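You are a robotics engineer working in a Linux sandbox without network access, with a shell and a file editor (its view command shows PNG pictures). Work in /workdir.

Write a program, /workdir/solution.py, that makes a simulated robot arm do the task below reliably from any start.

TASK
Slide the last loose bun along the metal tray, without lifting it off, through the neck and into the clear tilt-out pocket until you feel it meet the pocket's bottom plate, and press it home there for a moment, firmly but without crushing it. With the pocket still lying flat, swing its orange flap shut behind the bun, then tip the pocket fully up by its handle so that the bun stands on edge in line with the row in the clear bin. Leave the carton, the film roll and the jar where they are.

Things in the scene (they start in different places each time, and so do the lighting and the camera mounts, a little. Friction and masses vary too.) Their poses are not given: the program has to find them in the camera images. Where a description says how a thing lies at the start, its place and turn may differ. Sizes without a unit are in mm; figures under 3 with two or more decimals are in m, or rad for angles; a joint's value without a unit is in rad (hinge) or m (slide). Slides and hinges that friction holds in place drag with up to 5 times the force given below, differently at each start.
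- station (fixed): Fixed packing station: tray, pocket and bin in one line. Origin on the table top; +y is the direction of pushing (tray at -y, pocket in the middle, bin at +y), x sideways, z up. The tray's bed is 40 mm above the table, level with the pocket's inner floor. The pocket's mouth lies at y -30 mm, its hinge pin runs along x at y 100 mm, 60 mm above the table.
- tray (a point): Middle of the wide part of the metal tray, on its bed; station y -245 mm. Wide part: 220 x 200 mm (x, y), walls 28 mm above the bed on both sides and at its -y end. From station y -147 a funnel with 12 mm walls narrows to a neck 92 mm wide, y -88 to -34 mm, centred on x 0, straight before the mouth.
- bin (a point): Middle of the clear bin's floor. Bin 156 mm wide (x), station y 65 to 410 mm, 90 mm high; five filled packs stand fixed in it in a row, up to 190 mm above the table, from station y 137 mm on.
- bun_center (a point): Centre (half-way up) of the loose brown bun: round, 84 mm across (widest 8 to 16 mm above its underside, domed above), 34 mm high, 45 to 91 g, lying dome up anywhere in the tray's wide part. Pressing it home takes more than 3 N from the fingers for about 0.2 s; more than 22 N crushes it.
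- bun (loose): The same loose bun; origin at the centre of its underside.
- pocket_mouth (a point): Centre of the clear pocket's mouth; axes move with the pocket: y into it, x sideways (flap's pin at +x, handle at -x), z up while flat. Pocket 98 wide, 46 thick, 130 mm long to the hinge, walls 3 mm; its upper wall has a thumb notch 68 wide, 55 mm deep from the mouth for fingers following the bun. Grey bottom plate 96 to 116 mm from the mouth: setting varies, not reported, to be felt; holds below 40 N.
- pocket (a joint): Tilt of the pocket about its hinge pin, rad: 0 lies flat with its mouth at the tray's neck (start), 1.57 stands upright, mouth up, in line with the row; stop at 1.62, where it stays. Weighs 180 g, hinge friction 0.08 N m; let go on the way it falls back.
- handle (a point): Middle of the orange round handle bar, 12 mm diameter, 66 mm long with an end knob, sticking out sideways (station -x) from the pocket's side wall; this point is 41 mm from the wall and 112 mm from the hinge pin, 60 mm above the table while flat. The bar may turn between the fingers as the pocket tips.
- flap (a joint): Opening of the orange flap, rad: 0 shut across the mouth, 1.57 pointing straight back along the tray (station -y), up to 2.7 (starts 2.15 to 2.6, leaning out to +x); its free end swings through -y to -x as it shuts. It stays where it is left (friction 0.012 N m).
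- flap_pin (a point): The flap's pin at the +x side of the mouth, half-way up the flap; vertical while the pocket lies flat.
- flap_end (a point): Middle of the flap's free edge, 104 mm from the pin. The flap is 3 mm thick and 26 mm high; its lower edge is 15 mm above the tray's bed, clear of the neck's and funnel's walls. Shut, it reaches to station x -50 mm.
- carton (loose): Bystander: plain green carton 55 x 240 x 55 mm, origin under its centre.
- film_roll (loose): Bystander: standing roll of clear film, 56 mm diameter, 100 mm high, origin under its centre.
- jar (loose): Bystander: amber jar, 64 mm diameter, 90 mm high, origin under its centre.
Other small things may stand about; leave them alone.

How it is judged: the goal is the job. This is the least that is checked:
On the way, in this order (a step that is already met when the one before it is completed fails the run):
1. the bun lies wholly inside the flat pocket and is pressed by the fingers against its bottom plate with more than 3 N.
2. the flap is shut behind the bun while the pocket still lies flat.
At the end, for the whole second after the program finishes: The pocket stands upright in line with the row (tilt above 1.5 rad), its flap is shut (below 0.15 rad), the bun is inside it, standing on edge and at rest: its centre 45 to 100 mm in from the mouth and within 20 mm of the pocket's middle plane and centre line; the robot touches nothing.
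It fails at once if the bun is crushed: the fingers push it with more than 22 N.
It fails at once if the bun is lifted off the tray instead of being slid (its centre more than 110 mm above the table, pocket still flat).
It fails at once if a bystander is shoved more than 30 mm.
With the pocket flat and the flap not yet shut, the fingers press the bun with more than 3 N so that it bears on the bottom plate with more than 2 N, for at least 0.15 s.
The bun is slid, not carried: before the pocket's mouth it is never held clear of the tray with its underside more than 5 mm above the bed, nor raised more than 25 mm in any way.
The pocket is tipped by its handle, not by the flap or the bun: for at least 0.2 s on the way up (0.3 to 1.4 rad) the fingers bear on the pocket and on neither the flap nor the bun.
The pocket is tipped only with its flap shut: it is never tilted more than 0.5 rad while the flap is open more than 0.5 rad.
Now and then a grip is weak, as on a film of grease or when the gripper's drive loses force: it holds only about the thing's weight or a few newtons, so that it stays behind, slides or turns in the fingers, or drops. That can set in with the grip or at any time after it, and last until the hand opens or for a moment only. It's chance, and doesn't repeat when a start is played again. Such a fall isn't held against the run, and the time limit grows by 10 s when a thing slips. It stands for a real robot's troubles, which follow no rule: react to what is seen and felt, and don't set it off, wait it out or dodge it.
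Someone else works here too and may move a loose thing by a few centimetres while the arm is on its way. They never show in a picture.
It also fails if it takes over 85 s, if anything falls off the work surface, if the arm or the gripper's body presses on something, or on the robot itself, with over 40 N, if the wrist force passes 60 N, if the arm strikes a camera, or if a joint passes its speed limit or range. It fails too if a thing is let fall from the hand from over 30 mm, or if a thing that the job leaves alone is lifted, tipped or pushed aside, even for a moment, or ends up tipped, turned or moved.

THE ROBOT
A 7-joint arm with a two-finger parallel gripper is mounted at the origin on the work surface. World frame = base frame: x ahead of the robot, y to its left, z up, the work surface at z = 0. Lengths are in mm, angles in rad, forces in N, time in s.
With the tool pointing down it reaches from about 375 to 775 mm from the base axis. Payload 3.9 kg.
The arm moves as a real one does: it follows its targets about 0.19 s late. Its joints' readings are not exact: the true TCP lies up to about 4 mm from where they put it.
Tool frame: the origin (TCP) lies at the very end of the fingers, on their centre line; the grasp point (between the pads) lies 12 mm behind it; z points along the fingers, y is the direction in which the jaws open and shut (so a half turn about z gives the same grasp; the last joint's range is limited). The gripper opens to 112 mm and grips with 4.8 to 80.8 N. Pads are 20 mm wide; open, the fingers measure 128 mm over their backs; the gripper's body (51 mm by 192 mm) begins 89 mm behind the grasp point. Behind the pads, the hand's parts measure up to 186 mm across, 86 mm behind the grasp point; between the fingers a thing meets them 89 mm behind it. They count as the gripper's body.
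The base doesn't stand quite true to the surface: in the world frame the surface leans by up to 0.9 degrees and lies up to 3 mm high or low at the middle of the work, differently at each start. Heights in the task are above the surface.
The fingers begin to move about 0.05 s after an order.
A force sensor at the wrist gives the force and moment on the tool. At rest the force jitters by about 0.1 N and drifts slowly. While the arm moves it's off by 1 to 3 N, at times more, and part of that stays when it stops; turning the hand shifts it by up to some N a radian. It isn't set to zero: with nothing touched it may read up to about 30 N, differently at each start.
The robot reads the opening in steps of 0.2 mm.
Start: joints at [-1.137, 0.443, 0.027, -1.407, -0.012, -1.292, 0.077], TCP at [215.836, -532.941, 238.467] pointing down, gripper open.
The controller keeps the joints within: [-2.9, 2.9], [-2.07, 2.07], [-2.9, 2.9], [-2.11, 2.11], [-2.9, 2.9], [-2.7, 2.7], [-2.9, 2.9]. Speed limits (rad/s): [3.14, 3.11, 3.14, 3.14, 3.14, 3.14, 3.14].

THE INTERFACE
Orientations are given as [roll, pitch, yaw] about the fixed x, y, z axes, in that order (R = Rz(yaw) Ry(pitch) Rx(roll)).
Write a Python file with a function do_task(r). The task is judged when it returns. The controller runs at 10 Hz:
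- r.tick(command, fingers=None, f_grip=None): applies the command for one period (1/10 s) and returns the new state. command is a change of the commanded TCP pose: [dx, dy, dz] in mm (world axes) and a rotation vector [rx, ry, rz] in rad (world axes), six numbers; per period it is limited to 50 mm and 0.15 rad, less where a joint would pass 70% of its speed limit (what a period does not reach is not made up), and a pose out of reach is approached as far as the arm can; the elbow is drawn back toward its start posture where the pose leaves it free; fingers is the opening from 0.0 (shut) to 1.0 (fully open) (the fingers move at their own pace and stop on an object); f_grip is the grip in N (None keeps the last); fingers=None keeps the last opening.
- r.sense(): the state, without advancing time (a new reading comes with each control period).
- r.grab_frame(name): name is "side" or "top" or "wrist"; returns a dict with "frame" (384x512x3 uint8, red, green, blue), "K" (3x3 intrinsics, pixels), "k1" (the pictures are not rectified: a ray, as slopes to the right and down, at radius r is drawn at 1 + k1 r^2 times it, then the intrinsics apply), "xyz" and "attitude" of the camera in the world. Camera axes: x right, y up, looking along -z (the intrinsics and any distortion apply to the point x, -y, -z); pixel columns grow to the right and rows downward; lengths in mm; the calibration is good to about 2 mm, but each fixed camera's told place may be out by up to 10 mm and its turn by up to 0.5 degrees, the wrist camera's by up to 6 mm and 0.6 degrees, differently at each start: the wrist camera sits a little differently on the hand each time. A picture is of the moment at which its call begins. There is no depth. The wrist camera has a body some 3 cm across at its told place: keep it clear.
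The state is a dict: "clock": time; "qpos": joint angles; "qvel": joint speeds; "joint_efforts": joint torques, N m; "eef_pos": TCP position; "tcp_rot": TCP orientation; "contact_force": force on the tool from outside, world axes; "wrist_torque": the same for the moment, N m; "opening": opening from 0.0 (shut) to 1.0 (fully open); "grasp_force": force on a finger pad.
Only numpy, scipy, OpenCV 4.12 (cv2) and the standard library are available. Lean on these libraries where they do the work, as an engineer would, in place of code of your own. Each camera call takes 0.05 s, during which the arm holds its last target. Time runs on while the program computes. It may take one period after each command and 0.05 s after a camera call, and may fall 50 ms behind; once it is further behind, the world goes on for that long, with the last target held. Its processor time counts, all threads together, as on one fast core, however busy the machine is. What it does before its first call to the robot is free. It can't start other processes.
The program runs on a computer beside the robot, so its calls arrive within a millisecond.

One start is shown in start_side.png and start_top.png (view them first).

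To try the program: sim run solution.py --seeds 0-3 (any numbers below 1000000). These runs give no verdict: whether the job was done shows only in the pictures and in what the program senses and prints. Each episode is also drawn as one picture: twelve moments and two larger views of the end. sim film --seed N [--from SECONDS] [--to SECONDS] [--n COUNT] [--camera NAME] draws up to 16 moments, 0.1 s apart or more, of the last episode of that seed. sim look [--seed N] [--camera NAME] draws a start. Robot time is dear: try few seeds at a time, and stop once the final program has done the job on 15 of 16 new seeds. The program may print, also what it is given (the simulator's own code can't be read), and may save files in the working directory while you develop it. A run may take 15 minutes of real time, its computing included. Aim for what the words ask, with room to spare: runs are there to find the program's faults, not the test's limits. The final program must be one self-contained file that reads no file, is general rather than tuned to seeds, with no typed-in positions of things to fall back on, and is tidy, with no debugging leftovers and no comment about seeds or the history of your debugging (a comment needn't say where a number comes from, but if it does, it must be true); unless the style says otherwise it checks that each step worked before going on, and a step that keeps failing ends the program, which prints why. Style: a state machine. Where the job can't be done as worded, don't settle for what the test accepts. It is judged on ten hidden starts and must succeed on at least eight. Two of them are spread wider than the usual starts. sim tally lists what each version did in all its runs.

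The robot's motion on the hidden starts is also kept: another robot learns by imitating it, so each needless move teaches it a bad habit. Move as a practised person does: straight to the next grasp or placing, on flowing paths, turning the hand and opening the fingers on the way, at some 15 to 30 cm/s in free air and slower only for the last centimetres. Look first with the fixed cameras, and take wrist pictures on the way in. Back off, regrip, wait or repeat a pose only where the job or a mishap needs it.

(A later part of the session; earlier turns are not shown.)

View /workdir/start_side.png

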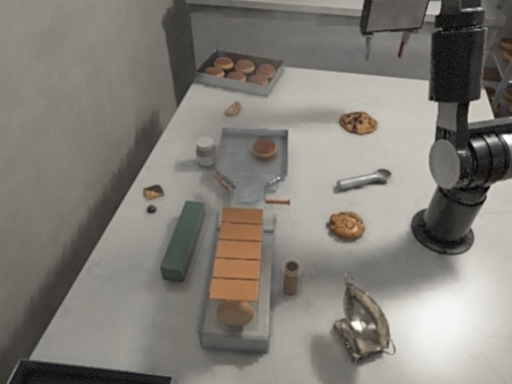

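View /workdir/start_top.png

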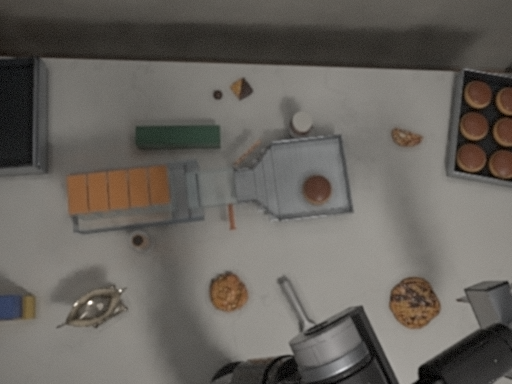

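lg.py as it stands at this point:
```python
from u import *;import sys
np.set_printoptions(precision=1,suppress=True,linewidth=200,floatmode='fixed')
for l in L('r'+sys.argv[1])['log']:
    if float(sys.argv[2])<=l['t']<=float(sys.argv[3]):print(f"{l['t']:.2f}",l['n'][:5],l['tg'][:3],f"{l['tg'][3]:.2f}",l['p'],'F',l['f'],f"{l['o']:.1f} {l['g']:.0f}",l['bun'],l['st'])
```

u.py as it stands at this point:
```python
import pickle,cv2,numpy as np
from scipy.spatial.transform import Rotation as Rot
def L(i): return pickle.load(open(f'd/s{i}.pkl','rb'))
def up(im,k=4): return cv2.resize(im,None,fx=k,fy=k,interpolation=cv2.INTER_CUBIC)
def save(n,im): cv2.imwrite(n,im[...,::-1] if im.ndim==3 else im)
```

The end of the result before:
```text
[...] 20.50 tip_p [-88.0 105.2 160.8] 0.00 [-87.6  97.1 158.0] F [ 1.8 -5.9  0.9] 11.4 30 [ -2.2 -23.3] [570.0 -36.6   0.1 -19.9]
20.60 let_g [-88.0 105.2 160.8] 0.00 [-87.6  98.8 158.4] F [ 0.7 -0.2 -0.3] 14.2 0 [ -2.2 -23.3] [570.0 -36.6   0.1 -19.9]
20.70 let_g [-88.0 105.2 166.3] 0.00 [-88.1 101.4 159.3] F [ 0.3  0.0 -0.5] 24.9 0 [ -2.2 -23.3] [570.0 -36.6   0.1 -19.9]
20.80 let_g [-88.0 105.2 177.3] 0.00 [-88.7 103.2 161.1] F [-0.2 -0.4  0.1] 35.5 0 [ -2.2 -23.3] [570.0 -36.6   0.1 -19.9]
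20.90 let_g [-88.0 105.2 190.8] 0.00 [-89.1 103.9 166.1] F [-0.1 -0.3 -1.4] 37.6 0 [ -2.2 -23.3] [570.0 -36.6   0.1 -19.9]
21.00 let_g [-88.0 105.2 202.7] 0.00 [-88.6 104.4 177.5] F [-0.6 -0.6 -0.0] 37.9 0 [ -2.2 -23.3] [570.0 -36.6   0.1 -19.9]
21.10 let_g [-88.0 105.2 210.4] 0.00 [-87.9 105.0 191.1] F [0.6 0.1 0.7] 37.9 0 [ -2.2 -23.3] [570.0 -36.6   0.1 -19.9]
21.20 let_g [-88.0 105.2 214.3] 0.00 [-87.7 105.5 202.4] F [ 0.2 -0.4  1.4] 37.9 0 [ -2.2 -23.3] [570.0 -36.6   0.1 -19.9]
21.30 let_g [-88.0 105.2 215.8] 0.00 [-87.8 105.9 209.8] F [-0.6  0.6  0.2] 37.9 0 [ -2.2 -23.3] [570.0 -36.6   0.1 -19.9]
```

View /workdir/pics/film_50_0.png

```bash
cd /workdir; python3 lg.py 1 13.3 17.6 | cut -c1-100; python3 - <<'E'
from u import *
R=[]
for i in (0,1):
    F=L(f'r{i}')['F'];g=lambda s:[f['frame'] for f in F if f['state']==s]
    R.append(np.hstack([g('slide_bun')[-1],g('grasp_handle')[0],*g('let_go')[-2:]]))
save('z.png',np.vstack(R))
for l in L('r0')['log']:
    if 14<l['t']<17:print(round(l['t'],1),(Rot.from_euler('xyz',l['rot'])*Rot.from_euler('x',np.pi)).as_rotvec().round(4),l['q'].round(3))
E
```

View /workdir/z.png

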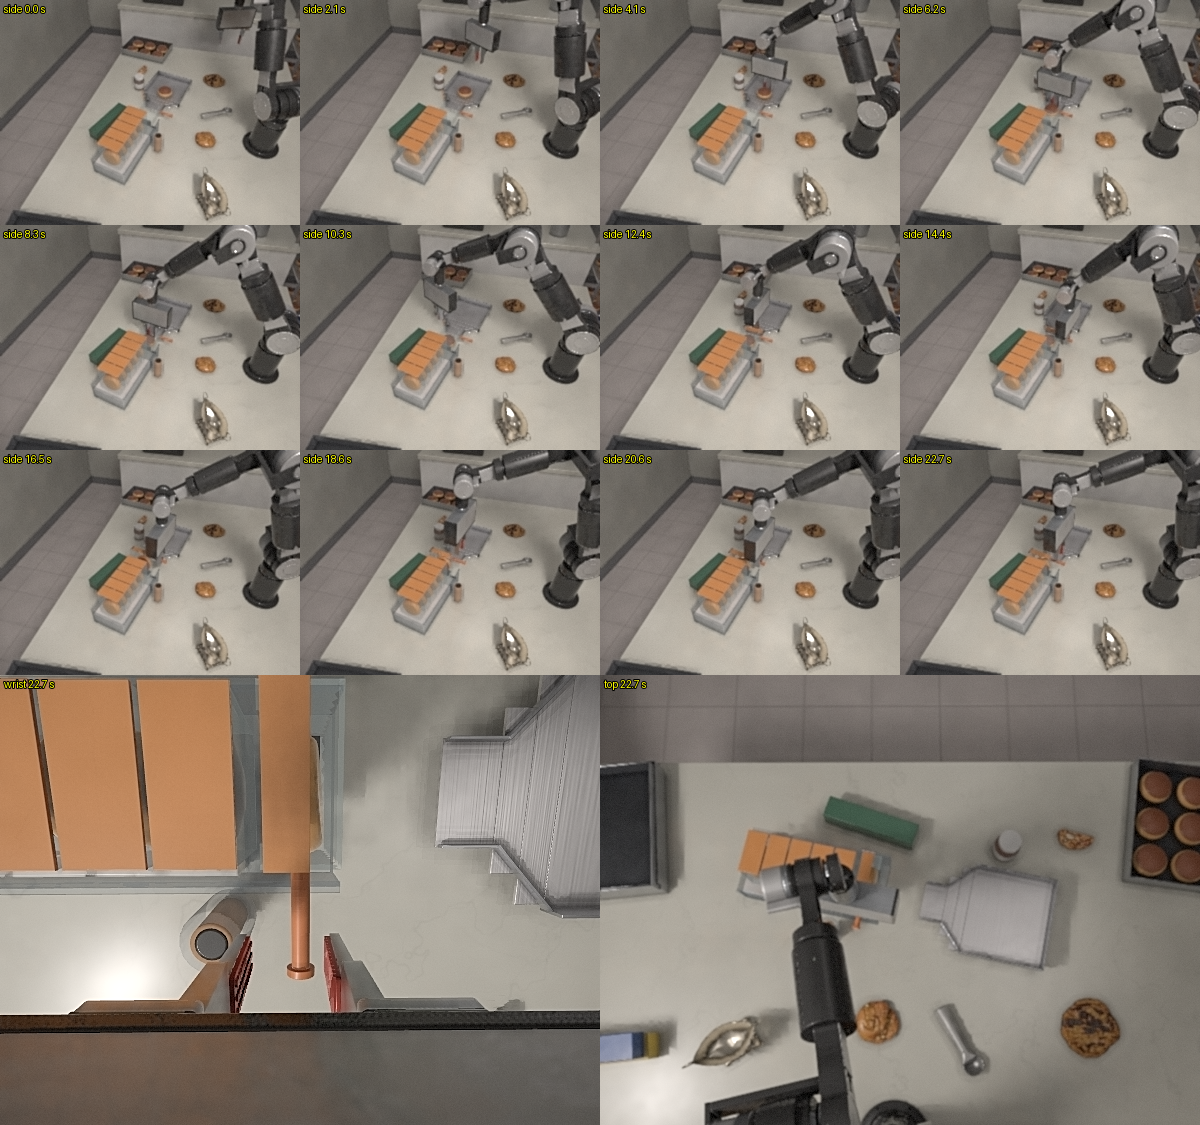

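```text
13.30 grasp [-57.9 -53.0  77.2] 0.00 [-29.7 -47.8  70.9] F [ 3.5 -0.2  0.2] 0.5 0 [ -0.4 -28.0] [539
13.40 grasp [-73.9 -51.0  81.1] 0.00 [-43.9 -50.0  74.5] F [ 2.4 -1.5 -0.2] 0.5 0 [ -0.4 -28.0] [539
13.50 grasp [-85.9 -42.2  84.6] 0.00 [-58.4 -48.7  78.1] F [-1.4 -0.3  0.1] 0.5 0 [ -0.4 -28.0] [539
13.60 grasp [-88.0 -28.7  86.3] 0.00 [-72.7 -45.6  81.9] F [-1.4 -1.5 -0.3] 3.3 0 [ -0.4 -28.0] [539
13.70 grasp [-88.0 -17.1  84.7] 0.00 [-82.1 -38.8  85.0] F [-0.6 -0.2 -0.7] 14.0 0 [ -0.4 -28.0] [53
13.85 grasp [-88.0 -13.7  77.6] 0.00 [-86.2 -26.6  85.6] F [ 1.1  1.5 -0.3] 32.4 0 [ -0.4 -28.0] [53
13.95 grasp [-88.0 -12.9  70.0] 0.00 [-86.8 -20.1  82.8] F [0.5 1.3 0.4] 37.4 0 [ -0.4 -28.0] [538.4
14.05 grasp [-88.0 -12.5  63.3] 0.00 [-87.0 -17.7  79.5] F [ 0.7 -0.0  1.3] 37.9 0 [ -0.4 -28.0] [53
14.15 grasp [-88.0 -12.3  57.0] 0.00 [-87.6 -17.1  73.2] F [ 0.7 -0.8  0.8] 37.9 0 [ -0.4 -28.0] [53
14.25 grasp [-88.0 -12.2  50.9] 0.00 [-87.6 -14.9  65.3] F [-0.4 -0.7  0.9] 37.9 0 [ -0.4 -28.0] [53
14.35 grasp [-88.0 -12.1  46.7] 0.00 [-87.4 -12.2  57.9] F [-0.3 -0.3 -0.1] 37.9 0 [ -0.4 -28.0] [53
14.45 grasp [-88.0 -12.0  45.0] 0.00 [-87.4 -11.0  52.0] F [-0.7  0.7 -0.8] 37.9 0 [ -0.4 -28.0] [53
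14.55 grasp [-88.0 -12.0  45.0] 0.00 [-87.7 -11.2  48.2] F [-0.2  0.1 -0.7] 37.9 0 [ -0.4 -28.0] [53
14.65 grasp [-88.0 -12.0  45.0] 0.00 [-87.9 -11.8  46.5] F [ 0.1 -0.5  0.4] 35.3 0 [ -0.4 -28.0] [53
14.75 grasp [-88.0 -12.0  45.0] 0.00 [-87.9 -12.1  46.0] F [ 0.3 -0.5  0.4] 24.4 0 [ -0.4 -28.0] [53
14.85 grasp [-88.0 -12.0  45.0] 0.00 [-87.8 -12.8  45.9] F [ -3.8 -18.3  -1.0] 12.3 9 [ -0.4 -28.0] 
14.95 grasp [-88.0 -12.0  45.0] 0.00 [-87.8 -13.3  45.8] F [ 0.5 -2.5  0.9] 11.4 30 [ -0.4 -28.0] [5
15.05 tip_p [-88.0 -11.9  50.5] 0.00 [-87.8 -13.3  45.8] F [-1.4 -6.3  1.0] 11.4 30 [ -0.4 -28.0] [5
15.15 tip_p [-88.0 -11.3  58.4] 0.00 [-87.9 -13.3  45.8] F [ 0.9 -7.8 -0.7] 11.4 30 [ -0.4 -28.0] [5
15.25 tip_p [-88.0 -10.0  68.2] 0.00 [-87.9 -13.2  48.2] F [ 7.6 -7.5 -5.8] 11.4 30 [ -0.4 -28.0] [5
15.35 tip_p [-88.0  -7.2  79.8] 0.00 [-87.9 -12.8  55.2] F [ 7.8 -9.1 -5.7] 11.4 30 [ -0.4 -28.0] [5
15.45 tip_p [-88.0  -3.3  91.0] 0.00 [-87.8 -11.6  64.8] F [  5.4 -12.3  -4.3] 11.4 30 [ -0.4 -28.0]
15.55 tip_p [-88.0   1.6 101.8] 0.00 [-87.7  -9.3  75.7] F [  5.1 -12.4  -3.5] 11.4 30 [ -0.4 -28.0]
15.65 tip_p [-88.0   7.4 111.9] 0.00 [-87.5  -5.9  86.8] F [  4.9 -13.4  -2.0] 11.4 30 [ -0.4 -28.0]
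15.75 tip_p [-88.0  14.3 121.4] 0.00 [-87.3  -1.4  97.6] F [  4.9 -13.8  -1.3] 11.4 30 [ -0.4 -28.0]
15.85 tip_p [-88.0  22.0 130.1] 0.00 [-87.1   4.1 107.8] F [  4.3 -15.6   2.2] 11.4 30 [ -0.4 -28.0]
15.95 tip_p [-88.0  30.5 138.0] 0.00 [-86.9  10.5 117.5] F [  4.7 -16.7   4.6] 11.4 30 [ -0.4 -28.0]
16.05 tip_p [-88.0  39.6 145.1] 0.00 [-86.8  17.7 126.4] F [  4.8 -15.5   4.6] 11.4 30 [ -0.4 -28.0]
16.15 tip_p [-88.0  49.4 151.1] 0.00 [-86.5  25.5 134.5] F [  6.3 -13.2   4.7] 11.4 30 [ -0.4 -28.0]
16.25 tip_p [-88.0  59.9 156.0] 0.00 [-86.3  33.9 141.6] F [  7.1 -12.6   5.8] 11.4 30 [ -0.4 -28.0]
16.35 tip_p [-88.0  68.7 159.3] 0.00 [-86.2  43.0 147.9] F [  5.5 -14.8  11.3] 11.4 30 [ -0.4 -28.0]
16.45 tip_p [-88.0  75.5 161.7] 0.00 [-86.0  52.0 153.1] F [  5.7 -14.4  16.1] 11.4 30 [ -0.4 -28.0]
16.55 tip_p [-88.0  80.4 163.8] 0.00 [-85.8  60.3 156.9] F [  4.4 -13.9  17.3] 11.4 30 [ -0.4 -28.0]
16.65 tip_p [-88.0  84.4 165.8] 0.00 [-85.8  68.0 159.5] F [  4.2 -11.1  14.9] 11.4 30 [ -0.4 -28.0]
16.75 tip_p [-88.0  87.3 167.6] 0.00 [-85.7  74.0 161.4] F [ 5.6 -8.5 10.1] 11.4 30 [ -0.4 -28.0] [5
16.85 tip_p [-88.0  89.7 169.1] 0.00 [-85.6  79.0 162.9] F [ 7.5 -6.8  2.9] 11.4 30 [ -0.4 -28.0] [5
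16.95 tip_p [-88.0  92.2 169.8] 0.00 [-85.5  83.1 163.8] F [ 8.2 -5.4 -4.1] 11.4 30 [ -0.4 -28.0] [5
17.05 tip_p [-88.0  92.6 170.7] 0.00 [-85.4  86.4 164.6] F [  9.5  -4.5 -10.6] 11.4 30 [ -0.4 -28.0]
17.15 tip_p [-88.0  92.6 170.7] 0.00 [-85.4  88.7 165.0] F [ 10.6  -3.5 -16.0] 11.4 30 [ -0.4 -28.0]
17.25 let_g [-88.0  92.6 170.7] 0.00 [-87.6  90.0 165.4] F [-0.9 -0.3 -1.3] 14.2 0 [ -0.4 -28.0] [53
17.35 let_g [-88.0  92.6 176.2] 0.00 [-89.5  90.5 166.8] F [ 0.4 -0.8 -0.5] 24.9 0 [ -0.4 -28.0] [53
17.45 let_g [-88.0  92.6 187.2] 0.00 [-90.9  91.1 170.1] F [-0.2 -0.1  0.1] 35.5 0 [ -0.4 -28.0] [53
17.55 let_g [-88.0  92.6 200.8] 0.00 [-89.9  91.8 178.3] F [ 0.5  0.2 -0.9] 37.6 0 [ -0.4 -28.0] [53
14.1 [-0.0011  0.0002 -0.1946] [ 0.151  0.531 -0.178 -1.864  0.129 -0.758  0.098]
14.2 [-0.0008  0.0007 -0.1967] [ 0.147  0.536 -0.174 -1.867  0.129 -0.749  0.098]
14.3 [-1.000e-04  5.000e-04 -1.986e-01] [ 0.143  0.538 -0.171 -1.869  0.129 -0.745  0.099]
14.4 [ 1.000e-03  1.000e-04 -2.002e-01] [ 0.141  0.539 -0.169 -1.87   0.129 -0.744  0.101]
14.5 [-0.0003  0.0005 -0.1997] [ 0.139  0.539 -0.167 -1.871  0.126 -0.743  0.102]
14.6 [-0.0007  0.0008 -0.2002] [ 0.137  0.539 -0.166 -1.871  0.124 -0.743  0.103]
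14.7 [-0.0008  0.0012 -0.2003] [ 0.136  0.539 -0.164 -1.871  0.123 -0.743  0.105]
14.8 [-0.0015  0.0018 -0.2004] [ 0.136  0.538 -0.162 -1.871  0.121 -0.744  0.107]
14.9 [-0.0022  0.0013 -0.2008] [ 0.136  0.533 -0.161 -1.87   0.117 -0.749  0.111]
15.0 [-0.0014  0.0016 -0.203 ] [ 0.136  0.52  -0.161 -1.865  0.113 -0.767  0.117]
15.1 [-0.0005  0.0022 -0.2059] [ 0.137  0.504 -0.161 -1.857  0.109 -0.791  0.125]
15.2 [-0.0016  0.0027 -0.2063] [ 0.143  0.488 -0.161 -1.847  0.101 -0.818  0.137]
15.3 [-0.0028  0.0031 -0.2073] [ 0.151  0.472 -0.161 -1.836  0.094 -0.845  0.151]
15.4 [-0.0044  0.0035 -0.2085] [ 0.16   0.457 -0.16  -1.824  0.087 -0.871  0.168]
15.5 [-0.0063  0.0042 -0.2092] [ 0.17   0.444 -0.158 -1.812  0.08  -0.897  0.186]
15.6 [-0.0084  0.0049 -0.2102] [ 0.182  0.433 -0.156 -1.799  0.072 -0.922  0.206]
15.7 [-0.0107  0.0057 -0.2112] [ 0.194  0.423 -0.152 -1.786  0.065 -0.945  0.228]
15.8 [-0.013   0.0064 -0.2123] [ 0.207  0.415 -0.148 -1.773  0.058 -0.967  0.25 ]
15.9 [-0.0149  0.0071 -0.2133] [ 0.22   0.408 -0.143 -1.76   0.052 -0.988  0.273]
16.0 [-0.0163  0.0076 -0.2139] [ 0.234  0.403 -0.137 -1.746  0.047 -1.007  0.296]
16.1 [-0.0151  0.0073 -0.2139] [ 0.246  0.4   -0.13  -1.734  0.044 -1.022  0.317]
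16.2 [-0.0124  0.0065 -0.2126] [ 0.257  0.399 -0.123 -1.723  0.043 -1.032  0.334]
16.3 [-0.0095  0.0057 -0.2112] [ 0.266  0.398 -0.115 -1.716  0.043 -1.039  0.349]
16.4 [-0.0075  0.0051 -0.21  ] [ 0.272  0.398 -0.109 -1.709  0.042 -1.043  0.36 ]
16.5 [-0.0063  0.0049 -0.2093] [ 0.277  0.398 -0.105 -1.705  0.041 -1.048  0.369]
16.6 [-0.0052  0.0046 -0.2088] [ 0.28   0.398 -0.1   -1.701  0.04  -1.05   0.376]
16.7 [-0.0044  0.0042 -0.2084] [ 0.282  0.398 -0.096 -1.698  0.04  -1.052  0.382]
16.8 [-0.0041  0.0039 -0.2081] [ 0.284  0.398 -0.093 -1.697  0.038 -1.053  0.386]
16.9 [-0.0043  0.0071 -0.2082] [ 0.284  0.398 -0.091 -1.695  0.038 -1.058  0.389]
```

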